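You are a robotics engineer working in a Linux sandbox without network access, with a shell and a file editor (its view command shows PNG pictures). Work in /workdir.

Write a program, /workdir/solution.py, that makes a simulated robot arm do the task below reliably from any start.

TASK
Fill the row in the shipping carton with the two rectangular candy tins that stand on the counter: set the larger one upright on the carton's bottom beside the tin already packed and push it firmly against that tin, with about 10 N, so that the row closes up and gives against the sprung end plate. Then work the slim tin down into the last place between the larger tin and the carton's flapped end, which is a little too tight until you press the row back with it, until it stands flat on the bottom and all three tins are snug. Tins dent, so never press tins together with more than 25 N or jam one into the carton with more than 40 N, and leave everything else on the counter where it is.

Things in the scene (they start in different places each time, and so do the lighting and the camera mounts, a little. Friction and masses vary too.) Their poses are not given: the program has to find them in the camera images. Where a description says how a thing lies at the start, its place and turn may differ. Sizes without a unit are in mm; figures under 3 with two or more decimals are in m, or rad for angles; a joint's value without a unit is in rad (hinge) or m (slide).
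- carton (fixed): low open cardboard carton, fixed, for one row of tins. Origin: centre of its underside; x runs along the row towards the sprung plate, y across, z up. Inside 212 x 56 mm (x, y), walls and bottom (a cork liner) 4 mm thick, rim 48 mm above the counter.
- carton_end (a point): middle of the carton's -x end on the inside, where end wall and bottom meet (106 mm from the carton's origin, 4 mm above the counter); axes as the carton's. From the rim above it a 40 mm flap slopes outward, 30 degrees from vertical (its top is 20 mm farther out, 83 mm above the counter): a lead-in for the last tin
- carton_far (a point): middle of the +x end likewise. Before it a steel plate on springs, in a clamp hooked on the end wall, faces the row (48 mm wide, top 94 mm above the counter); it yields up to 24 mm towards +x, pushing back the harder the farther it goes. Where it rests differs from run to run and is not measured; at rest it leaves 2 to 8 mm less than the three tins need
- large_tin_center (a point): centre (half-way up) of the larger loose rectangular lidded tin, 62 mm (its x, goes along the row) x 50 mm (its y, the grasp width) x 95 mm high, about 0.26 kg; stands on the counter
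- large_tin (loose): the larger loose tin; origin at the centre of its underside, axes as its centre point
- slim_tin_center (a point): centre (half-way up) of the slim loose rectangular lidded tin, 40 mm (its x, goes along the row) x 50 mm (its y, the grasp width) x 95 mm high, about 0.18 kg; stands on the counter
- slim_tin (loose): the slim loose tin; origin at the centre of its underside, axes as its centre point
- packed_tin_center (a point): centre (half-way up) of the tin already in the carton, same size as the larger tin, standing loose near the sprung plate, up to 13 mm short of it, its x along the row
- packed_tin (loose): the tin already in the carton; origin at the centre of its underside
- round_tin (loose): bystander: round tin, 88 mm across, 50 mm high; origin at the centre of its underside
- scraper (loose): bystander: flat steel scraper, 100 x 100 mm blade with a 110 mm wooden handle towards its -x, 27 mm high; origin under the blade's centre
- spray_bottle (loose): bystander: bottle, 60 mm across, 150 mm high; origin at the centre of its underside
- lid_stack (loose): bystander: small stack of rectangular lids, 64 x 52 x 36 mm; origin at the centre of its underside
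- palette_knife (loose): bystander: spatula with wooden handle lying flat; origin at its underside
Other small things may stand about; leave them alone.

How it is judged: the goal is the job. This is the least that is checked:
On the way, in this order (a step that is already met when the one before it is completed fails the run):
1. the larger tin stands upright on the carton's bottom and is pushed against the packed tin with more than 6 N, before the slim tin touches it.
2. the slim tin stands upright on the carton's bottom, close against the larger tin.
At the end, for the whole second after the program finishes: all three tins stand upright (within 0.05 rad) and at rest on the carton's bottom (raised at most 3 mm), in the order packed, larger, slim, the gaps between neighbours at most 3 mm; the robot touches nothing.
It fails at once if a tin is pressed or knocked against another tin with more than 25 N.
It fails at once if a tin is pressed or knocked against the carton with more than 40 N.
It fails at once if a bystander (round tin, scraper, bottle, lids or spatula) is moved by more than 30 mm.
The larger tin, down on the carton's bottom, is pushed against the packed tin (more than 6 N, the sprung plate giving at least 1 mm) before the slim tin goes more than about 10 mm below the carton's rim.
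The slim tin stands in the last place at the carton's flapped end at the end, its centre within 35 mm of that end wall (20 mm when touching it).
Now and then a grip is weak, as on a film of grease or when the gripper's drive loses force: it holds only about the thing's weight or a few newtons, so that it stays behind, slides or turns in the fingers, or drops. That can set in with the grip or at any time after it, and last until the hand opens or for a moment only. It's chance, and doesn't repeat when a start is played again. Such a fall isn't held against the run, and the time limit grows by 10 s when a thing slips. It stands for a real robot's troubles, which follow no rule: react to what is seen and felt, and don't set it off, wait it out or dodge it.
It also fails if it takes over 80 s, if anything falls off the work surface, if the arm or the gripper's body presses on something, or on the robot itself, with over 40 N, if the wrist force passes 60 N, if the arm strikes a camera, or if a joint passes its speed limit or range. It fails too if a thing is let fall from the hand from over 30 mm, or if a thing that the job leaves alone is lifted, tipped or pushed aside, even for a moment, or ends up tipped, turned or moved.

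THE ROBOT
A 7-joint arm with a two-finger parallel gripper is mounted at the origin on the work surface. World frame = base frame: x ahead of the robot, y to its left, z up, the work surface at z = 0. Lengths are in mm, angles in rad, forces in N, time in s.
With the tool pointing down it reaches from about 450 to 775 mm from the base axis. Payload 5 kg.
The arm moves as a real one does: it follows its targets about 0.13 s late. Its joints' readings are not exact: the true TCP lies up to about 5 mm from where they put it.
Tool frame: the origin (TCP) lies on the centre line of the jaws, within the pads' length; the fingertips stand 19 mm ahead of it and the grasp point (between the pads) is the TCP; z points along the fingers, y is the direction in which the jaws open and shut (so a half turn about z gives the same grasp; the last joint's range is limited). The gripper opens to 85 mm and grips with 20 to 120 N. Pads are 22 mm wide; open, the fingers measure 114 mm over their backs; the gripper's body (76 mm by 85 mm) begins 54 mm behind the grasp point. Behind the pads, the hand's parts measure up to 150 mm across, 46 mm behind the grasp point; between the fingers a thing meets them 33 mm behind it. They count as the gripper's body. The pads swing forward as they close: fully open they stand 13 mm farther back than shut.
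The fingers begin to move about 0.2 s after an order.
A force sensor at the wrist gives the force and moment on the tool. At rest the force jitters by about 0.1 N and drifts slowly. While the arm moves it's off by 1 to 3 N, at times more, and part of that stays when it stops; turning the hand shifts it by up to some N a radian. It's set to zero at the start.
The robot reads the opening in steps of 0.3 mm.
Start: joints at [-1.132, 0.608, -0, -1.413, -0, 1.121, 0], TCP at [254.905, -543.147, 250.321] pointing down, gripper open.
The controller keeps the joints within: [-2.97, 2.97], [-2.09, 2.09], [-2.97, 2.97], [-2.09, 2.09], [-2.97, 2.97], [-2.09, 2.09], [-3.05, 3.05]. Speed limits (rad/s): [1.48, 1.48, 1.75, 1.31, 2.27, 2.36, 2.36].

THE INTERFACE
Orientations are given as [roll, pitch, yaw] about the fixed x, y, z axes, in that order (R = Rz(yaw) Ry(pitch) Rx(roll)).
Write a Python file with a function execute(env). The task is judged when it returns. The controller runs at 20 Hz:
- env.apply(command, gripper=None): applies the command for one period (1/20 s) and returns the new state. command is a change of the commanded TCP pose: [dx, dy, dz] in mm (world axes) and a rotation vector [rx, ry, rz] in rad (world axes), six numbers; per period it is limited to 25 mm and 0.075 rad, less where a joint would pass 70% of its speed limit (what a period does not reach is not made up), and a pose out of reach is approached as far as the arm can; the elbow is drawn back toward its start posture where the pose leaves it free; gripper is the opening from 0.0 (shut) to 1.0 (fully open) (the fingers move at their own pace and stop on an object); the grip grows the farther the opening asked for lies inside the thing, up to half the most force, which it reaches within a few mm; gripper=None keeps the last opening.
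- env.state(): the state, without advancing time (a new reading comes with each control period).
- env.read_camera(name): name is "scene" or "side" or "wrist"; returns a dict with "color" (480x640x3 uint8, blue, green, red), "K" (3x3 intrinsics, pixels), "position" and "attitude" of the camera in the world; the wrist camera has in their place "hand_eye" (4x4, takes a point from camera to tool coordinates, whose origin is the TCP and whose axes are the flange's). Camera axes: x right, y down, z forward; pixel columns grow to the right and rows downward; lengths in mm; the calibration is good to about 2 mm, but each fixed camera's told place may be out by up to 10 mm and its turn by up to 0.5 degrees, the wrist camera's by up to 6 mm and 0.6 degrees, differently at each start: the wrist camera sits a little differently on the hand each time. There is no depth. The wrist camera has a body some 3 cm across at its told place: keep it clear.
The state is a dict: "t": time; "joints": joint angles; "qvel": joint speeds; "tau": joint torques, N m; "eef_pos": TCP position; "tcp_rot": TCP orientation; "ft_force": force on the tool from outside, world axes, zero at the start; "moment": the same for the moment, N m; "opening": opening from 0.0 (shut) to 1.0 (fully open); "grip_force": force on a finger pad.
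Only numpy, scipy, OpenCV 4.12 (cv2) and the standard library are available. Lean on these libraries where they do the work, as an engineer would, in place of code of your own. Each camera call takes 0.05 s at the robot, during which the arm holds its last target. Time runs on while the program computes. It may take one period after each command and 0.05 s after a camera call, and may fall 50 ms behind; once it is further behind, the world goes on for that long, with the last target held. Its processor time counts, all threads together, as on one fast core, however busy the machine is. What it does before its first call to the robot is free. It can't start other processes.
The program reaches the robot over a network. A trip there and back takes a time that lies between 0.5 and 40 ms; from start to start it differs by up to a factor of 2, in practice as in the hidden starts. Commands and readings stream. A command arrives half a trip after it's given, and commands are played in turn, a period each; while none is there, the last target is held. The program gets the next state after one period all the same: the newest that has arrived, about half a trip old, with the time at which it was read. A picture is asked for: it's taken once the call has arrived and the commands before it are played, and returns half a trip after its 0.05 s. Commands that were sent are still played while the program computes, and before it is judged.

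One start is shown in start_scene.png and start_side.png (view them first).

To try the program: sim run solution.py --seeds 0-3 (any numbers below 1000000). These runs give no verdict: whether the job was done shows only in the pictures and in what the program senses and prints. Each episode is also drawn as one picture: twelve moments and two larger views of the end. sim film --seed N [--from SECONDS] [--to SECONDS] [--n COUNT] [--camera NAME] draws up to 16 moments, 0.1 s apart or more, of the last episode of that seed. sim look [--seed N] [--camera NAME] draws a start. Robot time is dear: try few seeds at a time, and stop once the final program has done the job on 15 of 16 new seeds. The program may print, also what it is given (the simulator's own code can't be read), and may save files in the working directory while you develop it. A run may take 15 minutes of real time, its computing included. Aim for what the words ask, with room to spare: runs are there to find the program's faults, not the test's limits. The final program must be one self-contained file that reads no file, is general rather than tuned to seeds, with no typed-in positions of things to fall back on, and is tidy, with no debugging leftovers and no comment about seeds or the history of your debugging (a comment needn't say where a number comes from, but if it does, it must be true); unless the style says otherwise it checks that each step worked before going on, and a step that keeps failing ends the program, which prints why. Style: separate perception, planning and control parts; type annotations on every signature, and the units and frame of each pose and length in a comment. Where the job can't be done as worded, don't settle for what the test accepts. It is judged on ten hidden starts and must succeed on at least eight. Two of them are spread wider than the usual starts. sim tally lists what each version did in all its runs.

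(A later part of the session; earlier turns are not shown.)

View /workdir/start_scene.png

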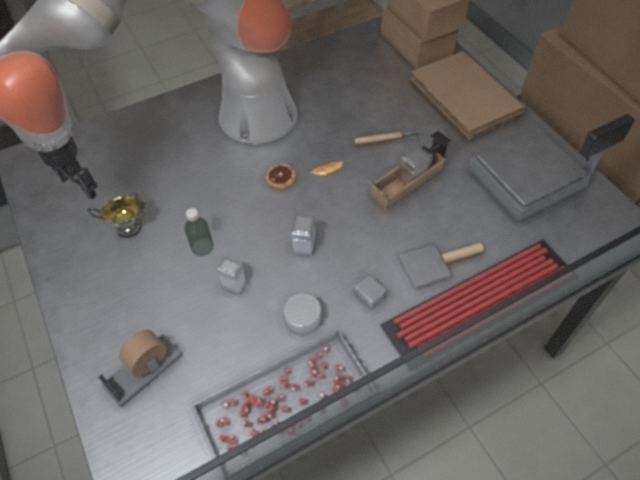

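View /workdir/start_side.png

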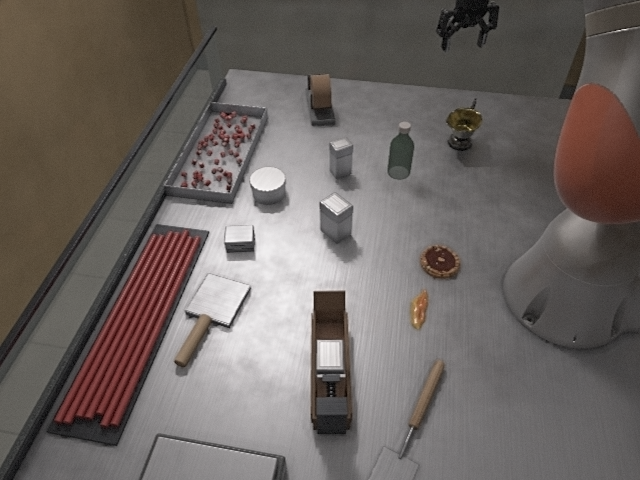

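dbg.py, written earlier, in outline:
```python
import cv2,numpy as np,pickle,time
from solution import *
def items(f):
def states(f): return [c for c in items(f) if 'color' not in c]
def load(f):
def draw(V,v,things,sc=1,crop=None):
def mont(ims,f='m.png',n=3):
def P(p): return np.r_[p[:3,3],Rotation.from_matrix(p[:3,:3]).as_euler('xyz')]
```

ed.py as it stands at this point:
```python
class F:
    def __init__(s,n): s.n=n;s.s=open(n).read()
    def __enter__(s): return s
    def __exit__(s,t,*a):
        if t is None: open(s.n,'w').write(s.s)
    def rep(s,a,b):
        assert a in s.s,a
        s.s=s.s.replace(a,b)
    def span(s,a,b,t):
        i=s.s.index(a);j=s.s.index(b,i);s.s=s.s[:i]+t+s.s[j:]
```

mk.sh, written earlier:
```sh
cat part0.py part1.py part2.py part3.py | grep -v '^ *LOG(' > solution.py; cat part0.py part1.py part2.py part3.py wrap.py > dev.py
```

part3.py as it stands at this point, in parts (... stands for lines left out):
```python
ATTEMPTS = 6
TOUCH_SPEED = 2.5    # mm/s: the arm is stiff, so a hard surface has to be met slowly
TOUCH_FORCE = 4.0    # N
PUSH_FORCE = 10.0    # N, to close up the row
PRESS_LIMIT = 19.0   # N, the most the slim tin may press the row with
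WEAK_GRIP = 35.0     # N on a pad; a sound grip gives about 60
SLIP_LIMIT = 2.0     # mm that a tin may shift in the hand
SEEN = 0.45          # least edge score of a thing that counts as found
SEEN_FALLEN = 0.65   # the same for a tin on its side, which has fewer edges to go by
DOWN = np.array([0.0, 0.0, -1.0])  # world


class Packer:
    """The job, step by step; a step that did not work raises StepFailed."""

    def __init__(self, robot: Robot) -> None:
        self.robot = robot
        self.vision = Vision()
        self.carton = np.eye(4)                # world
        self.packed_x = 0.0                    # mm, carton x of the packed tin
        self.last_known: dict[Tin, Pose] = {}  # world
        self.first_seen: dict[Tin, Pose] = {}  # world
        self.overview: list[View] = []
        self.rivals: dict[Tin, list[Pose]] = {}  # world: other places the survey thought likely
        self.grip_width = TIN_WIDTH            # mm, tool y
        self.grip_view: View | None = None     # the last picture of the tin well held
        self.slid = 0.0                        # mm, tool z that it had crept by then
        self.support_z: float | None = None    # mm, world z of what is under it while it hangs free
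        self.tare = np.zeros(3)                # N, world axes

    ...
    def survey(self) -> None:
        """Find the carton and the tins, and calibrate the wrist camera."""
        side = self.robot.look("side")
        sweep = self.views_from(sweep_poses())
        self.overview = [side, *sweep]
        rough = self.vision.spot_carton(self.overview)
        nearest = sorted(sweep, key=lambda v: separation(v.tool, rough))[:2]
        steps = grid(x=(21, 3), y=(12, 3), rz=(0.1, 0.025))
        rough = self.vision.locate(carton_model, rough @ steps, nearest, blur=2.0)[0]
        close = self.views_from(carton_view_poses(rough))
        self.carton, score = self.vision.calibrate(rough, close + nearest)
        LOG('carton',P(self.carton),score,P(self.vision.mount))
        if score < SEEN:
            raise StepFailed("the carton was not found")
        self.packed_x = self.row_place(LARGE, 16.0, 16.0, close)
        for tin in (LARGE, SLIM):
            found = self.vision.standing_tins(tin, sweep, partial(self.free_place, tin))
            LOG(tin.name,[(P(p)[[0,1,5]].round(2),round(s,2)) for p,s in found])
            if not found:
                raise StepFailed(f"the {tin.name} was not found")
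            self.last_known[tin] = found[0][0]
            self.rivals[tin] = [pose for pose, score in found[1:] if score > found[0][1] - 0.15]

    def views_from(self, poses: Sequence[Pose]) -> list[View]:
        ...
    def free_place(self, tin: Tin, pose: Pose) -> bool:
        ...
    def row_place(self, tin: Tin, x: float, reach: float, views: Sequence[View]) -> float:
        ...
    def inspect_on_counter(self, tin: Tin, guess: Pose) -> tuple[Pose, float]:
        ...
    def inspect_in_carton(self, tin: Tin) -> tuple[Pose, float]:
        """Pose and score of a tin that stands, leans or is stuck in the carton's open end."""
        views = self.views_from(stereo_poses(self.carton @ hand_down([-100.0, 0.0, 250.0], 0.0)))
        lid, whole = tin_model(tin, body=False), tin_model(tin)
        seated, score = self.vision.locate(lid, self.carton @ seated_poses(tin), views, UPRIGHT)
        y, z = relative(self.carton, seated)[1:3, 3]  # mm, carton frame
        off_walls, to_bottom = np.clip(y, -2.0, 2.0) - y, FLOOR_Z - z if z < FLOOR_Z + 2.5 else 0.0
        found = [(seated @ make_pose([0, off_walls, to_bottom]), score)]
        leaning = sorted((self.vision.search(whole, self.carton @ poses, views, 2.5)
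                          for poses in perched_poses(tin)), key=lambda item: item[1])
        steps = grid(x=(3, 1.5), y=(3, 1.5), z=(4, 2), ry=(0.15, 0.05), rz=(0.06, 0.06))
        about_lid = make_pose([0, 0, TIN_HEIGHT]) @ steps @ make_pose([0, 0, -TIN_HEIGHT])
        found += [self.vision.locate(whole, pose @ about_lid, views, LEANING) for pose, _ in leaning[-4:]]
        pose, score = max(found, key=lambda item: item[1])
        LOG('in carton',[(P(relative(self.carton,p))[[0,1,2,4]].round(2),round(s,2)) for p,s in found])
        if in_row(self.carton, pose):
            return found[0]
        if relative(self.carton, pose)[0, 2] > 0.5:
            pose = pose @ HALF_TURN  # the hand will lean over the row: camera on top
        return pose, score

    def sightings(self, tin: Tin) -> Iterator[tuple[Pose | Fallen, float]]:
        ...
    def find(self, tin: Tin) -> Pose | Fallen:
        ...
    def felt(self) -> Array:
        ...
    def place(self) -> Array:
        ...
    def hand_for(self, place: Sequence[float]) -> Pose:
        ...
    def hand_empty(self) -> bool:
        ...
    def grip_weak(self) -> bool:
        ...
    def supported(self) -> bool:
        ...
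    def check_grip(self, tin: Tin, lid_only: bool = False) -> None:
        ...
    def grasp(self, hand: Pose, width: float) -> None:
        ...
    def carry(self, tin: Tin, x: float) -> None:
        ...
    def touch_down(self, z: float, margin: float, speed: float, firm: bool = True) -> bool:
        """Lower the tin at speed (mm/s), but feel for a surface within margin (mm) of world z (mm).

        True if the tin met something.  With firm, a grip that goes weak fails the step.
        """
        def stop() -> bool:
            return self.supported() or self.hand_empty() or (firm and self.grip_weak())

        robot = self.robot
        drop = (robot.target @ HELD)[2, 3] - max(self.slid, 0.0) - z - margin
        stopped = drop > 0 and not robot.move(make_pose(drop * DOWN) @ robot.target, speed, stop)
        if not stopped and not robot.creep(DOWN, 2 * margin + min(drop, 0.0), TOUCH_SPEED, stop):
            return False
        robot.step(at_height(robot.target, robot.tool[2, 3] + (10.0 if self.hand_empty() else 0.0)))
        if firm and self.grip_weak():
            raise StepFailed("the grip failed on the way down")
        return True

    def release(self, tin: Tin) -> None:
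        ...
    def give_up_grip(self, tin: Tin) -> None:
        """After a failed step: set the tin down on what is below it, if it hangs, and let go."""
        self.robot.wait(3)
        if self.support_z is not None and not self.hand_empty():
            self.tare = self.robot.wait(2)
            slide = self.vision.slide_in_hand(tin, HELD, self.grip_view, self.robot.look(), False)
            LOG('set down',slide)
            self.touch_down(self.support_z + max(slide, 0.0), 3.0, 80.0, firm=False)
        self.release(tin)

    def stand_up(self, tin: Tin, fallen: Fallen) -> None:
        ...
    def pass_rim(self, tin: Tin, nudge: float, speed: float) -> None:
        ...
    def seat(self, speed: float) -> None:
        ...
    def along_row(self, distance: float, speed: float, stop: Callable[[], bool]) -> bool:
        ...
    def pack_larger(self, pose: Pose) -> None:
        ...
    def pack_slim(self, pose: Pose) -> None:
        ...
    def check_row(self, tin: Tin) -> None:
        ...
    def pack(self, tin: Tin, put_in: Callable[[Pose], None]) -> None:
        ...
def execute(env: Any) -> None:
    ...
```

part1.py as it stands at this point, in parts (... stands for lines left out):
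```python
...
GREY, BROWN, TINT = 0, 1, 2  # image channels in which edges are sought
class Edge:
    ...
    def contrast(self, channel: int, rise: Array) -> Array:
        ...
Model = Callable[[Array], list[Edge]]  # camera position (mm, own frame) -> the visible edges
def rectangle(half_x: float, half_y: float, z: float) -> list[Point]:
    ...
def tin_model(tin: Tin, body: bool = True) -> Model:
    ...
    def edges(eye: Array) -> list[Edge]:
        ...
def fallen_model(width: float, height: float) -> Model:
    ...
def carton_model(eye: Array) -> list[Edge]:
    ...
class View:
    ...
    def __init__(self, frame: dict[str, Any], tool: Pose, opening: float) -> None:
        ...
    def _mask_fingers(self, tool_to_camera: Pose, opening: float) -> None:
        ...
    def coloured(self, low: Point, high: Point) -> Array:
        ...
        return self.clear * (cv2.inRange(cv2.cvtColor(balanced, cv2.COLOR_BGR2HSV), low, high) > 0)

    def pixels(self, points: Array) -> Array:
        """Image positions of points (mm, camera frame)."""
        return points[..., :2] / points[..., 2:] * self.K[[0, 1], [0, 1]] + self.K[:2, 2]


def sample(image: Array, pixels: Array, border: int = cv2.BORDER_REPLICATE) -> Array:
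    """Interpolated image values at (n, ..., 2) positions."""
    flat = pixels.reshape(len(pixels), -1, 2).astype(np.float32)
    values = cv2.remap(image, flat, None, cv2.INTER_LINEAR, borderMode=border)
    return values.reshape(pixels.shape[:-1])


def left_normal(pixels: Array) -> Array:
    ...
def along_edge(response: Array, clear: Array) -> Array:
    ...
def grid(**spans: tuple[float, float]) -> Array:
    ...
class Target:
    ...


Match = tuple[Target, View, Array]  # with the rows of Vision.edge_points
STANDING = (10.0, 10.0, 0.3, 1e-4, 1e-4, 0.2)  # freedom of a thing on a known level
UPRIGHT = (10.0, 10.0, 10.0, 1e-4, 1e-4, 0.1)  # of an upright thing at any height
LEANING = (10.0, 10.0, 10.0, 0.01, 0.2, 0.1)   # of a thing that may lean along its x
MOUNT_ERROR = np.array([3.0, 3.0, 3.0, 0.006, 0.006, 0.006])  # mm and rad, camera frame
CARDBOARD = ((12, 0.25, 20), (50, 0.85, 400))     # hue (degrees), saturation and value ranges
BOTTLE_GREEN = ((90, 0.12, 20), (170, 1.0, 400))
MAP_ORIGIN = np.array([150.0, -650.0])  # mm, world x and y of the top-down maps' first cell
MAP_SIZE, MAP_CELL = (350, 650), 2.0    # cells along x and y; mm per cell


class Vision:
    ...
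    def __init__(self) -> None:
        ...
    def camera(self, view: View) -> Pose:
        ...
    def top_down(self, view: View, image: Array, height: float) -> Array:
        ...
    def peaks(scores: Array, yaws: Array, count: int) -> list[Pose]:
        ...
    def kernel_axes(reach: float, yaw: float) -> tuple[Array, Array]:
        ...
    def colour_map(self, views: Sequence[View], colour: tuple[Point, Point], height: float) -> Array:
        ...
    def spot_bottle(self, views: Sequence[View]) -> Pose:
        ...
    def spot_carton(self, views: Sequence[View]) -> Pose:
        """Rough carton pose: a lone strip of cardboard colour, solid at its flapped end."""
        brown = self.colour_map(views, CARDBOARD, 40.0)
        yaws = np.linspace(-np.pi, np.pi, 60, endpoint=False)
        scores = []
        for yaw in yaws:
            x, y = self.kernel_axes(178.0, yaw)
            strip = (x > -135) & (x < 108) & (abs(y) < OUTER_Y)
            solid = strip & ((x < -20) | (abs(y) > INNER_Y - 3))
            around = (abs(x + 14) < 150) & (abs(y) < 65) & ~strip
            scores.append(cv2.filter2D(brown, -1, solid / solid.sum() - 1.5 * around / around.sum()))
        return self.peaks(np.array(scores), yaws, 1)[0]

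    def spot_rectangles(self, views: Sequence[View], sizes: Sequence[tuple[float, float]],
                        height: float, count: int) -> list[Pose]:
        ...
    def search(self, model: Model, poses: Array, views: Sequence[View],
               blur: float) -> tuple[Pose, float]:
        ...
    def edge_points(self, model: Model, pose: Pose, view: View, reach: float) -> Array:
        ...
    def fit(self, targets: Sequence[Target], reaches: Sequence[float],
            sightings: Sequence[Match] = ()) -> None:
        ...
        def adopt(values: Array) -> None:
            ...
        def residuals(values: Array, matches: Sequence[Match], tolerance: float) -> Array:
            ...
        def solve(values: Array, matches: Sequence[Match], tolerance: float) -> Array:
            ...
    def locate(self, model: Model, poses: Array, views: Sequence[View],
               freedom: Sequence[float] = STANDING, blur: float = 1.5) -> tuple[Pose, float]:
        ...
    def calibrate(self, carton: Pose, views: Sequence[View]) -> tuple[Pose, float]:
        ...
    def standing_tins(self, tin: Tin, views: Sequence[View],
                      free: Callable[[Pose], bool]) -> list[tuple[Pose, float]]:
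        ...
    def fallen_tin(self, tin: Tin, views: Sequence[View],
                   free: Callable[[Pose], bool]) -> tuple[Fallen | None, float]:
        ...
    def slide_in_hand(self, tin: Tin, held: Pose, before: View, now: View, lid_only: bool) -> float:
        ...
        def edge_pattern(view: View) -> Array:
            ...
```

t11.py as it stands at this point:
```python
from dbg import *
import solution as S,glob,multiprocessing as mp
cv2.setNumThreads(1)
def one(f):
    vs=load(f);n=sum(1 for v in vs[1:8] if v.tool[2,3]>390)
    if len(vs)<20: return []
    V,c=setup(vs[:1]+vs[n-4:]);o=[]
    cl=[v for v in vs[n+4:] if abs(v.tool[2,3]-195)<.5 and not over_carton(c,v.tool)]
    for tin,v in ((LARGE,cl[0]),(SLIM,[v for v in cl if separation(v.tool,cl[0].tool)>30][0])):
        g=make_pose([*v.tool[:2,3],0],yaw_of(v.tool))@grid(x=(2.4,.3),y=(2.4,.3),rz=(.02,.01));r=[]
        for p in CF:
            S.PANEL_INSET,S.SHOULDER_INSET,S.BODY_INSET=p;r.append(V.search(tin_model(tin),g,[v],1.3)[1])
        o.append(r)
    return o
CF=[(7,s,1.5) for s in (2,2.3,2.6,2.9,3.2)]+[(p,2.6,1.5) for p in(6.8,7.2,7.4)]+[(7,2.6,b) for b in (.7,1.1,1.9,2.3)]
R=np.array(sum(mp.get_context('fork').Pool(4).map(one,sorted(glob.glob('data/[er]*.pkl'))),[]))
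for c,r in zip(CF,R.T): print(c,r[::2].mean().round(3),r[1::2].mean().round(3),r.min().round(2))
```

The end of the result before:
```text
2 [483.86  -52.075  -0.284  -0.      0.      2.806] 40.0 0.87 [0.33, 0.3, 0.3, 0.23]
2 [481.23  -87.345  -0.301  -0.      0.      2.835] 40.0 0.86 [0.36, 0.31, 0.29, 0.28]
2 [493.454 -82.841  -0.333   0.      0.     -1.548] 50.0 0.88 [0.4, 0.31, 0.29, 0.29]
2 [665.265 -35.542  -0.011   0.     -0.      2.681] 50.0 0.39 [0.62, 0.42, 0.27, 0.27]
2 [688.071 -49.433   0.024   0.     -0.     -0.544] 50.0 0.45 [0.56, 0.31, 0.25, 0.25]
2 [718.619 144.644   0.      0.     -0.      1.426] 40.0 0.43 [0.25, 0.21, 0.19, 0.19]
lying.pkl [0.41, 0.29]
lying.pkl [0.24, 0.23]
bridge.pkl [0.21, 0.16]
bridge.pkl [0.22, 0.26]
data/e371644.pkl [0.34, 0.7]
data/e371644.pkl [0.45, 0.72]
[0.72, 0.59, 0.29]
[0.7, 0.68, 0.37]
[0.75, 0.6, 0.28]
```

```bash
cd /workdir; sed -i 's/SEEN - 0.05/SEEN/; s/SEEN_FALLEN = 0.65/SEEN_FALLEN = 0.7 /' part3.py; sh mk.sh
flt(){ grep -v ' like \|drawn\| grip -\?0\.\|tin \[(\| carton \[[0-9]' | cut -c1-260; }
echo "(2,2.9,53,.2)">inj.txt; sim run drop_test.py --seeds 7,9 | flt
echo "(1,2.9,50.3,.08)">inj.txt; sim run drop_test.py --seeds 12 | flt
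echo "(2,6.3,50.3,.4)">inj.txt; sim run drop_test.py --seeds 13 | flt
```

```text
seed 7: stopped at 80.00 s: out of time (80.0 s, 3.3 s of it while the program computed)
  peaks (forces smoothed over 0.04 s; joint_speed as a share of its limit): {'wrist_N': 18.0, 'joint_speed': 0.7}
  printed:
    0.06 file 344058
    13.57 row larger tin [17.581 -0.217  5.09   0.     0.    -0.01 ] 0.82
    16.12 find [492.26  -40.53    0.154  -0.      0.      0.925] 0.79
    25.69 seat True [-59.71    0.      4.794] [-0.956  1.906  8.767]
    31.37 row larger tin [-41.471  -0.049   4.386   0.      0.      0.   ] 0.83
    31.37 row larger tin [20.716  0.029  4.202  0.    -0.    -0.   ] 0.83
    33.95 find [ 596.018 -386.446    0.232   -0.       0.       1.135] 0.72
    38.14 INJECT [ 582.777 -218.436  190.988]
    slim tin: it slipped out of the hand
    43.21 search [(array([640.51, -11.15,   2.93]), 0.32), (array([498.51, -36.67,   0.81]), 0.31), (array([614.77,  -5.4 ,   2.92]), 0.25), (array([590.47,  -0.23,   3.04]), 0.19)] (array([474.731, -36.556,  -0.31 ,  -0.   ,   0.   ,   2.398]), 40.0) 0.846589
    43.21 find [474.731 -36.556  -0.31   -0.      0.      2.398] 0.85
    43.27 moves [ 350. -358.  150.] [(array([474.731, -36.556,  29.69 ,  -3.142,  -0.   ,  -0.744]), array([474.731, -36.556,  30.   ,   3.142,   0.   ,  -1.372])), (array([469.802, -12.047,  34.   ,   3.142,  -0.7  ,  -1.372]), array([476.506, -45.379,  72.5 
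    52.48 righted -0.015359522321382713 [-0.766  3.357 14.709] [-0.005  0.763 -0.091 -1.895  0.134  0.489  1.184]
    63.44 righted 1.0176526587009391 [-1.667  0.549  7.477] [-0.663  1.031  0.3   -1.543  0.445  1.196  0.645]
    67.43 find [474.536 -36.633   0.224  -0.      0.      0.193] 0.68
seed 9: stopped at 39.77 s: the force at the wrist passed 60 N (39.77 s, 2.28 s of it while the program computed)
  peaks (forces smoothed over 0.04 s; joint_speed as a share of its limit): {'wrist_N': 66.21, 'joint_speed': 0.56}
  printed:
    0.06 file 375848
    13.66 row larger tin [16.958  1.206  4.855 -0.     0.     0.002] 0.71
    16.10 find [526.556 -65.353   0.037  -0.      0.      1.972] 0.67
    25.60 seat True [-60.021  -0.      4.051] [-1.748  2.377 11.457]
    32.17 row larger tin [-39.476   0.198   4.29   -0.      0.     -0.002] 0.72
    32.17 row larger tin [22.869  1.567  4.308 -0.     0.    -0.002] 0.58
    33.90 find [ 433.479 -235.932    0.066   -0.      -0.       0.68 ] 0.67
    38.05 INJECT [470.381 -37.296 190.916]
    39.17 grip 37.75 62 [-94.476  -0.    120.   ] [ 0.002 -0.115  0.082]
    slim tin: it shifted in the hand
    39.48 set down 37.75
2 run
seed 12: ran (79.09 s, 4.64 s of it while the program computed)
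  peaks (forces smoothed over 0.04 s; joint_speed as a share of its limit): {'wrist_N': 16.57, 'joint_speed': 0.57}
  printed:
    0.06 file 345082
    13.99 row larger tin [18.469  0.097  4.617  0.    -0.     0.016] 0.75
    17.01 find [ 479.496 -204.428    0.288    0.      -0.       0.073] 0.71
    21.20 INJECT [437.789 -66.149 190.935]
    22.02 grip 11.25 67 [-59.266  -0.    120.   ] [-0.154 -0.048 -0.022]
    larger tin: it shifted in the hand
    22.33 set down 11.25
    30.00 in carton [(array([-58.67,   0.47,   6.62,   0.  ]), 0.73), (array([-66.86,  -1.97,  28.86,   0.14]), 0.57), (array([-57.64,  -2.01,  30.49,   0.05]), 0.61), (array([-41.42,  -1.91,  31.85,  -0.16]), 0.57), (array([-57.59,  -2.02,  30.69,   0.05]), 0
    30.00 find [428.724 -37.024   6.588   0.      0.      1.402] 0.73
    33.01 seat True [-58.672   0.468   6.804] [-0.246  2.656 16.799]
    larger tin: it did not come down on the carton's bottom
    37.32 in carton [(array([-58.61,   0.38,   6.63,   0.  ]), 0.73), (array([-65.98,  -1.97,  28.42,   0.13]), 0.57), (array([-57.66,  -2.01,  30.66,   0.05]), 0.61), (array([-51.15,  -2.1 ,  31.63,  -0.02]), 0.58), (array([-57.62,  -2.  ,  30.75,   0.05]), 0
    37.32 find [428.82  -36.979   6.601   0.      0.      1.403] 0.73
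    40.33 seat True [-58.612   0.38    6.826] [-0.043  3.705 16.626]
    larger tin: it did not come down on the carton's bottom
    44.58 in carton [(array([-58.76,   0.35,   4.  ,   0.  ]), 0.73), (array([-68.71,  -2.06,  29.78,   0.17]), 0.57), (array([-36.31,  -1.9 ,  27.49,  -0.22]), 0.56), (array([-57.65,  -2.04,  30.55,   0.05]), 0.6), (array([-57.64,  -2.06,  30.59,   0.05]), 0.
    44.58 find [428.826 -37.132   3.972   0.      0.      1.399] 0.73
    47.60 seat True [-58.761   0.349   4.201] [-0.021  2.873 16.263]
    53.42 row larger tin [-40.054   0.382   4.053   0.      0.     -0.004] 0.77
    53.42 row larger tin [22.314  0.455  4.298 -0.     0.     0.004] 0.75
    55.71 find [ 407.482 -292.679   -0.018    0.      -0.      -0.329] 0.66
    slim tin: the grip has gone weak
    58.00 set down -0.25
    61.28 find [ 407.384 -292.805   -0.027    0.      -0.      -0.322] 0.66
    74.67 seat True [-83.     -0.      3.999] [-8.561  3.07  17.167]
    75.48 eased [-86.     -0.      4.047] [-1.965 -0.07   2.462]
    77.79 row larger tin [-34.166   0.16    4.114   0.      0.     -0.003] 0.76
    77.79 row larger tin [27.584  0.286  4.027  0.     0.    -0.001] 0.77
    77.79 row slim tin [-86.126  -0.166   3.952  -0.      0.     -0.01 ] 0.77
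    The row is full and snug.
1 run
seed 13: ran (20.48 s, 0.9 s of it while the program computed)
  peaks (forces smoothed over 0.04 s; joint_speed as a share of its limit): {'wrist_N': 2.12, 'joint_speed': 0.63}
  printed:
    0.06 file 349997
    Stopped: the carton was not found
1 run
```

```bash
cd /workdir; sim film --seed 9 --from 38 --to 39.8 --n 4 --camera side; python3 -c "
from dbg import *
vs=load('data/e349997.pkl');V=Vision();r=V.spot_carton(vs[:7]);print(P(r))
b=load('data/e375848.pkl')
mont([v.img for v in (vs[0],vs[5],vs[6])]+[(v.img*(0.3+0.7*v.coloured(*CARDBOARD)[...,None])).astype(np.uint8) for v in (vs[0],vs[5],vs[6])]+[cv2.resize(cv2.cvtColor((V.colour_map(vs[:7],CARDBOARD,40).T*255).astype(np.uint8),8),(640,480)),vs[9].img,b[-1].img])"
```

View /workdir/m.png

```text
picture: /workdir/pics/part_3_9.png
[518.     -4.      0.      0.      0.     -1.571]
```

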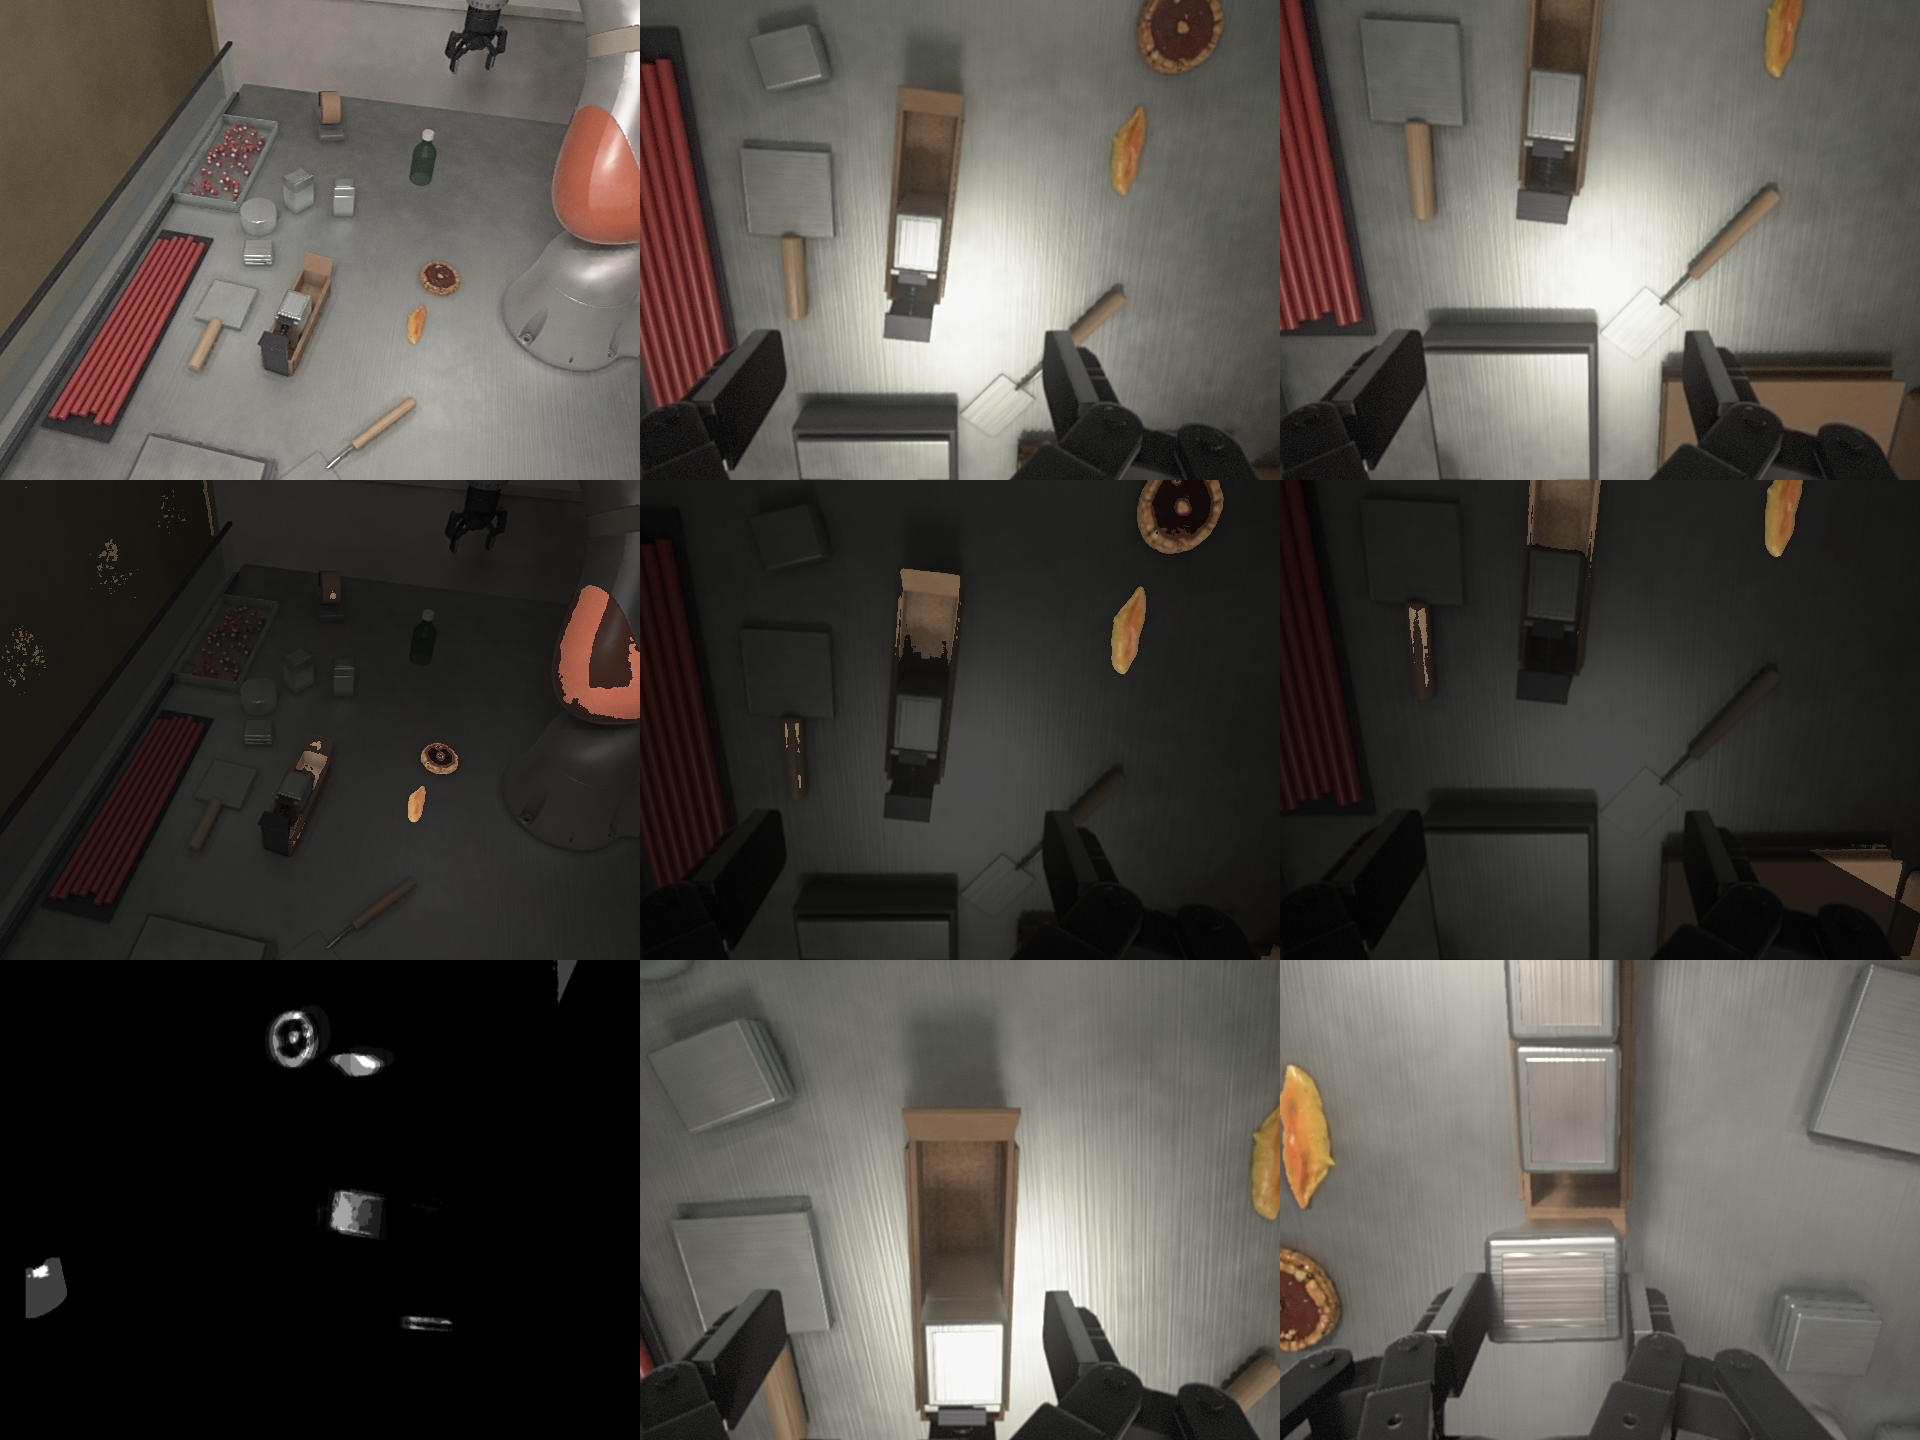

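```bash
cd /workdir; python3 - <<'E'
from ed import F
with F('part1.py') as f:
    f.rep("((12, 0.25, 20), (50, 0.85, 400)) ","((4, 0.16, 20), (55, 0.85, 400))  ")
    f.rep('''-> Pose:
        """Rough carton pose: a lone strip of cardboard colour, solid at its flapped end."""''','''-> Pose:
        """Rough carton pose: a lone strip of cardboard colour whose edges match the carton's."""''')
    f.rep("        return self.peaks(np.array(scores), yaws, 1)[0]\n",'''        steps = grid(x=(27, 3), y=(12, 2), rz=(0.1, 0.025))
        found = []
        for quarter in zip(np.split(np.array(scores), 4), np.split(yaws, 4)):
            spot = self.peaks(*quarter, 1)[0]
            found.append(self.locate(carton_model, spot @ steps, best_views(views, spot), blur=2.0))
        LOG('cartons',[(P(p)[[0,1,5]].round(2),round(s,2)) for p,s in found])
        return max(found, key=lambda item: item[1])[0]
''')
    f.rep("np.linspace(-np.pi, np.pi, 60, endpoint=False)","np.linspace(0, 2 * np.pi, 60, endpoint=False) + np.pi / 4")
    f.rep("def sample(",'''def best_views(views: Sequence[View], carton: Pose) -> list[View]:
    """The two wrist views that have the carton's open end nearest the middle of the picture."""
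    def off_centre(view: View) -> float:
        end = transform(relative(view.told, carton), [END_X / 2, 0, RIM_Z])  # mm, camera frame
        return float(np.hypot(*end[:2]))

    return sorted((view for view in views if view.on_wrist), key=off_centre)[:2]


def sample(''')
with F('part3.py') as f:
    f.span("        nearest = sorted","        close =","")
    f.rep("close + nearest","close + best_views(sweep, rough)")
    f.rep("z < FLOOR_Z + 2.5","z < FLOOR_Z + 6.0")
    f.rep("            self.touch_down(self.support_z + max(slide, 0.0), 3.0, 80.0, firm=False)","            margin = 3.0 + abs(slide) / 4  # mm: a tin that slid far may have turned as well\n            self.touch_down(self.support_z + max(slide, 0.0), margin, 80.0, firm=False)")
    f.rep("2 * margin + min(drop, 0.0)","margin + min(margin, 3.5) + min(drop, 0.0)")
    f.rep("        if not stopped and not robot.creep(DOWN, margin + min(margin, 3.5) + min(drop, 0.0), TOUCH_SPEED, stop):","        rest = margin + min(margin, 3.5) + min(drop, 0.0)  # mm\n        if not stopped and not robot.creep(DOWN, rest, TOUCH_SPEED, stop):")
E
sh mk.sh; cat > t13.py <<'E'
from dbg import *
import dev,glob,multiprocessing as mp
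cv2.setNumThreads(1)
def one(f):
    o=[f];dev.LOG=lambda *a:o.append(str(a[1]).replace('array',''))
    vs=load(f);n=sum(1 for v in vs[1:8] if v.tool[2,3]>390);V=dev.Vision();t=time.process_time();r=V.spot_carton(vs[:n+1]);t=time.process_time()-t
    c,s=V.calibrate(r,vs[n+1:n+4]+best_views(vs[:n+1],r))
    return o,round(t,2),round(s,2),P(V.mount)
for r in mp.get_context('fork').Pool(4).map(one,sorted(glob.glob('data/[er]*.pkl'))): print(*r)
E
OMP_NUM_THREADS=1 python3 t13.py
```

```text
['data/e343981.pkl', '[(([494.58, 141.12,   1.76]), 0.82), (([223.45,   0.21,   2.28]), 0.27), (([520.49,   5.35,  -1.38]), 0.49), (([ 323.48, -103.46,   -0.62]), 0.18)]'] 0.96 0.82 [-1.533  4.317 -0.265 -0.001 -0.001 -0.005]
['data/e344058.pkl', '[(([567.9 , 237.81,   1.43]), 0.77), (([492.76, 121.75,  -2.29]), 0.23), (([547.93,  92.85,  -1.7 ]), 0.52), (([613.87, 111.55,  -0.95]), 0.23)]'] 0.95 0.72 [ 2.086  0.091  3.311  0.006 -0.003  0.004]
['data/e345082.pkl', '[(([440.24,  18.39,   1.4 ]), 0.74), (([ 549.42, -515.46,    2.47]), 0.14), (([ 415.19, -123.6 ,   -1.75]), 0.6), (([ 490.29, -123.15,   -0.92]), 0.16)]'] 0.91 0.73 [ 0.01   0.214  4.056 -0.002  0.003 -0.001]
['data/e349997.pkl', '[(([525.52, 140.39,   1.45]), 0.77), (([447.47, 113.68,   2.29]), 0.17), (([509.38,   4.24,  -1.69]), 0.4), (([567.87,  -5.17,  -0.65]), 0.12)]'] 0.97 0.77 [-3.654 -2.267  2.934 -0.008 -0.002 -0.   ]
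['data/e360537.pkl', '[(([540.13, 144.84,   1.37]), 0.8), (([472.12,  29.68,  -2.32]), 0.17), (([510.62,   5.91,  -1.78]), 0.41), (([596.22, 111.15,   0.71]), 0.18)]'] 0.89 0.82 [-1.079 -3.894 -0.75   0.    -0.002 -0.006]
['data/e361989.pkl', '[(([530.56,  20.74,   1.4 ]), 0.73), (([454.24, -85.55,  -2.37]), 0.19), (([ 508.3 , -114.49,   -1.73]), 0.39), (([588.47, -11.02,   0.74]), 0.21)]'] 0.91 0.74 [-2.285 -1.463  5.971  0.001  0.002  0.003]
['data/e371644.pkl', '[(([477.73, 182.94,   1.7 ]), 0.71), (([429.18, 160.63,   2.27]), 0.21), (([494.56,  47.07,  -1.45]), 0.38), (([524.87,  82.66,  -0.65]), 0.18)]'] 0.91 0.68 [-1.096 -5.102 -1.075 -0.002 -0.007 -0.002]
['data/e375848.pkl', '[(([481.5 , 162.03,   1.62]), 0.75), (([419.2 , 135.74,   2.29]), 0.21), (([489.48,  23.39,  -1.51]), 0.39), (([544.8 ,  15.77,  -0.9 ]), 0.14)]'] 0.9 0.75 [-2.39  -1.119  3.107 -0.006 -0.002 -0.001]
['data/e376962.pkl', '[(([518.21, 225.37,   1.54]), 0.78), (([454.9 ,  74.55,  -2.34]), 0.24), (([513.58,  76.34,  -1.62]), 0.43), (([559.91,  98.  ,  -0.75]), 0.19)]'] 0.91 0.67 [ 2.047 -2.413  2.67  -0.001 -0.003 -0.006]
['data/e378605.pkl', '[(([426.89, 130.75,   1.82]), 0.74), (([370.67,  86.41,   2.56]), 0.14), (([461.54,  -3.25,  -1.32]), 0.43), (([476.42,   6.42,  -0.96]), 0.17)]'] 0.92 0.7 [ 0.192  1.322 -2.714 -0.001 -0.     0.004]
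['data/e380217.pkl', '[(([562.09, 124.65,   1.39]), 0.76), (([ 554.88, -516.99,    2.53]), 0.1), (([538.2 , -10.25,  -1.75]), 0.42), (([ 696.2 , -604.53,   -0.7 ]), 0.14)]'] 0.85 0.69 [ 3.009 -3.425 -1.52  -0.003  0.004  0.004]
['data/r342935.pkl', '[(([549.42, 209.31,   1.75]), 0.74), (([499.08, 178.67,   2.2 ]), 0.27), (([574.41,  73.79,  -1.39]), 0.49), (([624.58,  94.38,  -0.73]), 0.23)]'] 0.89 0.68 [-0.728 -0.028  4.099  0.003  0.003  0.001]
['data/r363157.pkl', '[(([441.36, 198.43,   1.4 ]), 0.78), (([370.36, 187.13,   2.25]), 0.21), (([418.51,  64.32,  -1.74]), 0.5), (([506.52, 164.87,   0.76]), 0.22)]'] 0.9 0.74 [ 3.13  -2.815  2.377  0.001  0.003  0.008]
['data/r363478.pkl', '[(([498.76, 208.82,   1.45]), 0.81), (([423.94, 180.32,   2.25]), 0.35), (([482.68,  73.37,  -1.69]), 0.43), (([545.94,  49.86,  -0.71]), 0.2)]'] 0.84 0.77 [-3.262 -3.302  1.9    0.001  0.008  0.004]
```

```bash
cd /workdir; python3 - <<'E'
from ed import F
with F('part1.py') as f:
    f.rep("            found.append(self.locate(carton_model, spot @ steps, best_views(views, spot), blur=2.0))\n",'''            near = best_views(views, spot)
            pose, score = self.locate(carton_model, spot @ steps, near, blur=2.0)
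            packed = pose @ make_pose([PACKED_X, 0, FLOOR_Z]) @ grid(x=(16, 2), y=(4, 2))
            found.append((pose, score + self.search(tin_model(LARGE, body=False), packed, near, 1.5)[1]))
''')
    f.rep("a lone strip of cardboard colour whose edges match the carton's.","a strip of cardboard colour with the carton's edges and a tin in it.")
with F('part0.py') as f:
    f.rep("CLAMP_Z,","PACKED_X = 16.0                     # mm, carton x: middle of the packed tin's possible places\nCLAMP_Z,")
with F('part3.py') as f:
    f.rep("LARGE, 16.0, 16.0","LARGE, PACKED_X, 16.0");f.rep("self.packed_x = 0.0     ","self.packed_x = PACKED_X")
E
sh mk.sh; OMP_NUM_THREADS=1 python3 t13.py | grep -o '), [0-9.]*)' | tr -d '\n),' | xargs -n4
flt(){ grep -v ' like \|drawn\| grip -\?0\.\|cartons\|eased' | sed 's/array//g' | cut -c1-170; }
sim run dev.py --seeds 13-20 | flt
```

```text
1.59 0.48 0.76 0.41
1.57 0.4 0.79 0.4
1.46 0.31 0.81 0.33
1.44 0.27 0.62 0.3
1.48 0.39 0.66 0.42
1.41 0.38 0.58 0.39
1.43 0.39 0.58 0.37
1.52 0.39 0.61 0.29
1.54 0.34 0.64 0.41
1.52 0.23 0.59 0.36
1.54 0.19 0.66 0.16
1.53 0.51 0.78 0.37
1.47 0.37 0.75 0.4
1.6 0.47 0.66 0.43
seed 13: ran (52.08 s, 2.42 s of it while the program computed)
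  peaks (forces smoothed over 0.04 s; joint_speed as a share of its limit): {'wrist_N': 19.86, 'joint_speed': 0.56}
  printed:
    0.06 file 349997
    13.74 carton [530.116 142.681  -0.015   0.      0.      1.456] 0.7719015019979687 [-2.721 -1.897  3.796 -0.007 -0.004 -0.003]
    13.79 row larger tin [18.858  1.682  4.256  0.    -0.     0.008] 0.63
    14.36 larger tin [(([ 622.6 , -213.21,    0.94]), 0.69), (([ 507.37, -212.28,    0.27]), 0.4), (([513.92, -11.97,  -0.07]), 0.33), (([ 502.62, -255.14,    1.7 ]), 0.2
    14.91 slim tin [(([ 508.61, -211.47,    1.82]), 0.62), (([513.38, 441.8 ,   0.01]), 0.34), (([ 505.49, -243.97,    1.64]), 0.29), (([ 508.65, -265.81,    1.65]), 0.26
    16.55 find [ 622.11  -213.917    0.051   -0.       0.       0.931] 0.76
    27.02 seat True [-59.071  -0.      3.576] [-0.211  3.364 12.476]
    32.73 row larger tin [-42.45    0.376   4.261   0.      0.     -0.004] 0.78
    32.73 row larger tin [20.244  2.214  4.286  0.     0.    -0.002] 0.72
    34.33 find [ 508.619 -212.247    0.047   -0.       0.       1.82 ] 0.66
    47.51 seat True [-83.     -0.      4.131] [-13.536   3.566  17.363]
    50.73 row larger tin [-34.542   0.487   4.314  -0.      0.     -0.002] 0.76
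    50.73 row larger tin [27.864  2.249  4.195  0.    -0.    -0.003] 0.67
    50.78 row slim tin [-86.213   0.194   4.151  -0.      0.     -0.008] 0.71
    The row is full and snug.
seed 14: ran (70.3 s, 3.14 s of it while the program computed)
  peaks (forces smoothed over 0.04 s; joint_speed as a share of its limit): {'wrist_N': 16.76, 'joint_speed': 0.67}
  printed:
    0.06 file 354161
    13.75 carton [562.342 114.184   0.105  -0.      0.      1.558] 0.7297418404779634 [-2.121 -4.002  3.021 -0.005  0.004 -0.001]
    13.80 row larger tin [12.488 -0.734  4.183 -0.     0.     0.006] 0.72
    14.35 larger tin [(([ 504.66, -196.72,    2.57]), 0.7), (([ 750.18, -271.31,    3.11]), 0.42), (([ 522.62, -399.85,    2.66]), 0.38), (([518.03, 445.02,   1.57]), 0.2
    14.88 slim tin [(([ 524.03, -400.53,    1.1 ]), 0.65), (([612.5 , 225.67,   1.53]), 0.26), (([513.08, 438.99,   0.  ]), 0.24), (([ 485.92, -380.63,    1.2 ]), 0.21)]
    17.62 find [ 504.84  -197.036    0.177    0.       0.      -0.58 ] 0.54
    28.23 seat True [-62.256   0.      4.686] [0.654 2.844 9.649]
    34.91 row larger tin [-39.611  -3.839   4.011   0.     -0.     -0.008] 0.51
    34.91 row larger tin [22.381 -0.511  4.184  0.     0.    -0.005] 0.63
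    37.09 find [ 523.293 -400.171    0.037   -0.       0.       1.102] 0.63
    slim tin: the grip has gone weak
    39.38 set down -0.25
    42.73 find [ 523.011 -400.073    0.157   -0.       0.       1.103] 0.63
    slim tin: the grip has gone weak
    48.89 set down 0.25
    56.32 in carton [(([-87.45,  -1.49,  49.78,   0.  ]), 0.42), (([-86.  ,   1.77,  55.42,  -0.04]), 0.73), (([-86.4 ,   1.64,  55.39,  -0.04]), 0.73), (([-86.51,   1.62
    56.32 find [559.619  27.499  55.473   0.013  -0.037   1.551] 0.73
    61.62 caught [-83.      0.     48.398] [-2.93   0.033  3.145]
    66.22 seat True [-82.      2.      5.183] [-9.47   2.696 14.995]
    68.95 row larger tin [-34.316  -3.809   4.12    0.      0.     -0.009] 0.49
    68.95 row larger tin [27.326 -0.541  3.941  0.    -0.    -0.002] 0.62
    69.00 row slim tin [-85.504   1.62    4.098  -0.      0.      0.013] 0.62
    The row is full and snug.
seed 15: ran (51.44 s, 2.38 s of it while the program computed)
  peaks (forces smoothed over 0.04 s; joint_speed as a share of its limit): {'wrist_N': 17.42, 'joint_speed': 0.57}
  printed:
    0.06 file 357978
    13.68 carton [456.263 146.939   0.156   0.      0.      1.345] 0.688394427347387 [ 4.527 -0.163  4.775  0.005  0.004  0.001]
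    13.73 row larger tin [15.454  1.412  3.975  0.    -0.     0.015] 0.64
    14.29 larger tin [(([491.05, -81.05,   1.71]), 0.69), (([ 520.93, -243.42,    2.52]), 0.4), (([703.35, 221.08,   2.97]), 0.32), (([527.98, 440.94,   0.01]), 0.3)]
    14.84 slim tin [(([ 520.05, -243.01,    0.93]), 0.67), (([ 246.45, -484.84,    1.57]), 0.31), (([ 488.41, -216.26,    0.93]), 0.27), (([512.62, 440.83,  -0.01]), 0.24
    16.18 find [491.031 -80.744   0.078  -0.     -0.      1.699] 0.58
    25.68 seat True [-60.773  -0.      3.889] [-2.272  2.223 12.36 ]
    32.10 row larger tin [-39.409  -0.018   4.211  -0.      0.      0.003] 0.67
    32.10 row larger tin [22.903  1.973  4.026 -0.    -0.    -0.001] 0.65
    33.89 find [ 519.711 -242.383    0.119   -0.       0.       0.922] 0.52
    47.02 seat True [-83.     -0.      3.611] [-10.741   3.228  17.106]
    50.09 row larger tin [-34.544   0.133   4.139   0.      0.      0.003] 0.65
    50.09 row larger tin [27.703  1.978  4.102 -0.    -0.    -0.   ] 0.63
    50.14 row slim tin [-85.848   0.281   4.04   -0.      0.      0.   ] 0.66
    The row is full and snug.
seed 16: ran (55.67 s, 2.58 s of it while the program computed)
  peaks (forces smoothed over 0.04 s; joint_speed as a share of its limit): {'wrist_N': 15.91, 'joint_speed': 0.56}
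  printed:
    0.06 file 380750
    13.87 carton [551.441 160.915   0.121  -0.     -0.      1.357] 0.7371001858031951 [ 0.783 -4.448  4.032 -0.001 -0.002 -0.001]
    13.92 row larger tin [17.124  0.746  4.942  0.    -0.    -0.008] 0.73
    14.52 larger tin [(([ 620.83, -102.43,    2.82]), 0.66), (([ 629.4 , -220.58,    0.5 ]), 0.4), (([703.78, 230.65,   0.09]), 0.29), (([ 599.55, -509.46,    0.32]), 0.2
    15.08 slim tin [(([ 630.55, -219.51,    2.06]), 0.61), (([754.16, -42.95,   1.6 ]), 0.34), (([ 592.51, -507.85,    1.97]), 0.26), (([513.12, 434.51,   0.  ]), 0.22)]
    17.32 find [ 620.466 -101.504    0.253    0.      -0.      -0.322] 0.75
    27.61 seat True [-59.938   0.      4.147] [0.309 2.208 8.793]
    34.19 row larger tin [-37.587   0.937   3.95    0.      0.     -0.002] 0.8
    34.19 row larger tin [24.728  1.248  4.472 -0.     0.    -0.001] 0.79
    37.28 find [ 630.462 -218.966    0.016   -0.       0.      -1.079] 0.76
    51.08 seat True [-83.      0.      3.708] [-10.035   3.63   15.393]
    54.32 row larger tin [-34.913   0.803   4.106  -0.      0.     -0.   ] 0.78
    54.32 row larger tin [27.177  1.193  4.549  0.     0.    -0.001] 0.78
    54.37 row slim tin [-87.227   0.221   3.871  -0.     -0.     -0.006] 0.66
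    The row is full and snug.
seed 17: ran (53.27 s, 2.49 s of it while the program computed)
  peaks (forces smoothed over 0.04 s; joint_speed as a share of its limit): {'wrist_N': 19.35, 'joint_speed': 0.55}
  printed:
    0.06 file 356158
    13.78 carton [571.068 129.888   0.142  -0.      0.      1.506] 0.7262858111686273 [ 0.769  1.722  5.839 -0.003 -0.002 -0.005]
    13.82 row larger tin [17.458 -1.101  5.132  0.     0.     0.007] 0.85
    14.40 larger tin [(([499.6 , -95.64,   2.6 ]), 0.8), (([ 522.4 , -209.74,    2.06]), 0.46), (([523.51, 437.5 ,   0.03]), 0.44), (([ 531.78, -203.51,    0.49]), 0.41)]
    14.97 slim tin [(([ 522.39, -209.18,    0.49]), 0.81), (([512.63, 437.7 ,   0.02]), 0.47), (([ 745.92, -242.36,   -0.01]), 0.35), (([510.93, 388.62,   1.74]), 0.24)]
    17.61 find [499.9   -95.349   0.263   0.     -0.     -0.552] 0.78
    28.00 seat True [-59.771   0.      4.928] [ 0.255  3.446 11.422]
    34.42 row larger tin [-41.344   0.64    4.588   0.      0.     -0.002] 0.82
    34.42 row larger tin [20.928 -0.66   4.746 -0.     0.    -0.003] 0.86
    35.95 find [ 522.28  -208.967    0.11     0.      -0.       0.49 ] 0.8
    48.75 seat True [-83.     0.     4.31] [-11.992   4.182  17.771]
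    51.92 row larger tin [-34.009   0.68    4.664   0.      0.      0.002] 0.84
    51.92 row larger tin [28.076 -0.633  4.749  0.    -0.    -0.   ] 0.86
    51.97 row slim tin [-85.797   0.26    4.267  -0.      0.     -0.005] 0.71
    The row is full and snug.
seed 18: ran (57.45 s, 2.5 s of it while the program computed)
  peaks (forces smoothed over 0.04 s; joint_speed as a share of its limit): {'wrist_N': 17.04, 'joint_speed': 0.55}
  printed:
    0.06 file 350620
    13.78 carton [531.404 178.394   0.156  -0.      0.      1.815] 0.6835767620633194 [-1.524 -5.314  5.258 -0.003  0.002 -0.005]
    13.83 row larger tin [13.741  1.653  4.363  0.     0.    -0.003] 0.74
    14.43 larger tin [(([ 454.3 , -201.74,    1.99]), 0.66), (([ 483.35, -366.6 ,    2.29]), 0.41), (([ 263.16, -489.07,    0.15]), 0.39), (([511.87, 434.55,  -0.  ]), 0.
    14.97 slim tin [(([ 484.16, -367.19,    0.7 ]), 0.63), (([ 251.76, -490.84,   -0.03]), 0.5), (([713.78, 169.42,   1.56]), 0.31), (([510.26, 429.38,   1.56]), 0.24)]
    18.61 find [ 455.313 -201.971    0.097    0.      -0.      -1.124] 0.64
    30.18 seat True [-61.63    0.      4.857] [0.206 2.795 7.909]
    36.75 row larger tin [-39.47    0.855   4.048  -0.     -0.     -0.   ] 0.82
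    36.75 row larger tin [22.682  1.83   4.095  0.    -0.     0.007] 0.77
    39.04 find [ 484.33  -366.485    0.041   -0.       0.       0.697] 0.61
    52.97 seat True [-83.      0.      3.965] [-10.025   4.482  17.294]
    56.10 row larger tin [-34.533   0.867   4.09   -0.     -0.     -0.002] 0.82
    56.10 row larger tin [27.482  1.815  4.097  0.    -0.     0.007] 0.76
    56.15 row slim tin [-86.236   0.171   3.9    -0.     -0.      0.009] 0.78
    The row is full and snug.
seed 19: ran (56.28 s, 2.54 s of it while the program computed)
  peaks (forces smoothed over 0.04 s; joint_speed as a share of its limit): {'wrist_N': 18.82, 'joint_speed': 0.59}
  printed:
    0.06 file 362747
    13.83 carton [456.772  95.836   0.      0.     -0.      1.762] 0.7481724634779152 [ 2.434 -2.908  1.237 -0.008  0.002 -0.008]
    13.88 row larger tin [18.195  1.532  4.37   0.    -0.    -0.01 ] 0.76
    14.47 larger tin [(([ 567.41, -282.59,    0.89]), 0.79), (([ 444.68, -220.24,    0.31]), 0.4), (([ 555.77, -287.4 ,    2.45]), 0.31), (([522.19, 444.91,   1.59]), 0.2
    15.07 slim tin [(([ 443.08, -220.35,    1.84]), 0.74), (([ 592.22, -505.65,    1.71]), 0.27), (([512.9 , 433.89,   0.02]), 0.27), (([ 444.26, -191.8 ,    1.5 ]), 0.22
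    16.76 find [ 567.622 -283.054   -0.061   -0.      -0.       0.894] 0.77
    27.52 seat True [-59.403  -0.      3.311] [ 1.761  3.149 14.125]
    33.60 row larger tin [-41.613   0.147   3.941  -0.      0.     -0.002] 0.83
    33.60 row larger tin [20.587  1.806  4.329 -0.     0.     0.001] 0.85
    37.34 find [ 443.129 -220.193    0.401    0.       0.      -1.299] 0.74
    52.05 seat True [-83.     -0.      4.847] [-10.647   3.807  18.093]
    54.93 row larger tin [-34.347   0.292   4.103  -0.      0.     -0.004] 0.83
    54.93 row larger tin [27.69   1.89   4.263 -0.     0.     0.002] 0.85
    54.98 row slim tin [-86.088   0.095   3.98    0.     -0.      0.006] 0.7
    The row is full and snug.
seed 20: ran (62.49 s, 3.12 s of it while the program computed)
  peaks (forces smoothed over 0.04 s; joint_speed as a share of its limit): {'wrist_N': 16.01, 'joint_speed': 0.58}
  printed:
    0.06 file 352357
    13.75 carton [478.355 234.868   0.165   0.      0.      1.587] 0.7457674349511223 [-0.941 -0.546  4.275  0.003  0.003  0.001]
    13.80 row larger tin [16.535 -0.04   4.245 -0.    -0.    -0.009] 0.64
    14.35 larger tin [(([ 516.51, -241.06,    2.13]), 0.68), (([600.87, -59.33,   2.27]), 0.44), (([523.69, 439.93,   0.  ]), 0.33), (([660.01, 435.92,  -0.01]), 0.28)]
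    14.90 slim tin [(([596.96, -54.39,   0.7 ]), 0.61), (([666.76, 435.89,  -0.01]), 0.3), (([512.67, 439.91,  -0.  ]), 0.29), (([ 550.75, -217.92,    2.09]), 0.2)]
    18.13 find [ 516.875 -241.074    0.116    0.      -0.      -1.021] 0.75
    29.38 seat True [-60.232  -0.      4.161] [-0.056  3.397 13.186]
    35.56 row larger tin [-41.145   0.999   4.051  -0.     -0.     -0.012] 0.7
    35.56 row larger tin [21.05   0.423  4.041 -0.     0.    -0.001] 0.65
    37.05 find [596.654 -54.1    -0.205  -0.      0.      0.722] 0.66
    41.84 grip 6.0 70 [-96.145   0.    120.   ] [-0.092  0.01   0.011]
    slim tin: it shifted in the hand
    42.15 set down 6.0
    49.83 in carton [(([-89.4 ,   2.  ,  47.85,  -0.  ]), 0.42), (([-98.63,   4.8 ,  47.71,   0.05]), 0.58), (([-88.4 ,  -0.95,  56.42,  -0.03]), 0.74), (([-87.46,  -1.02
    49.83 find [480.78  146.493  56.582  -0.015  -0.033   1.588] 0.74
    58.52 seat True [-83.     -0.      4.878] [-8.118  3.586 14.558]
    61.14 row larger tin [-34.849   0.941   4.005  -0.     -0.     -0.011] 0.74
    61.14 row larger tin [27.271  0.336  4.127 -0.     0.     0.004] 0.67
    61.19 row slim tin [-86.144   0.915   4.06    0.     -0.     -0.021] 0.74
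    The row is full and snug.
8 run
```

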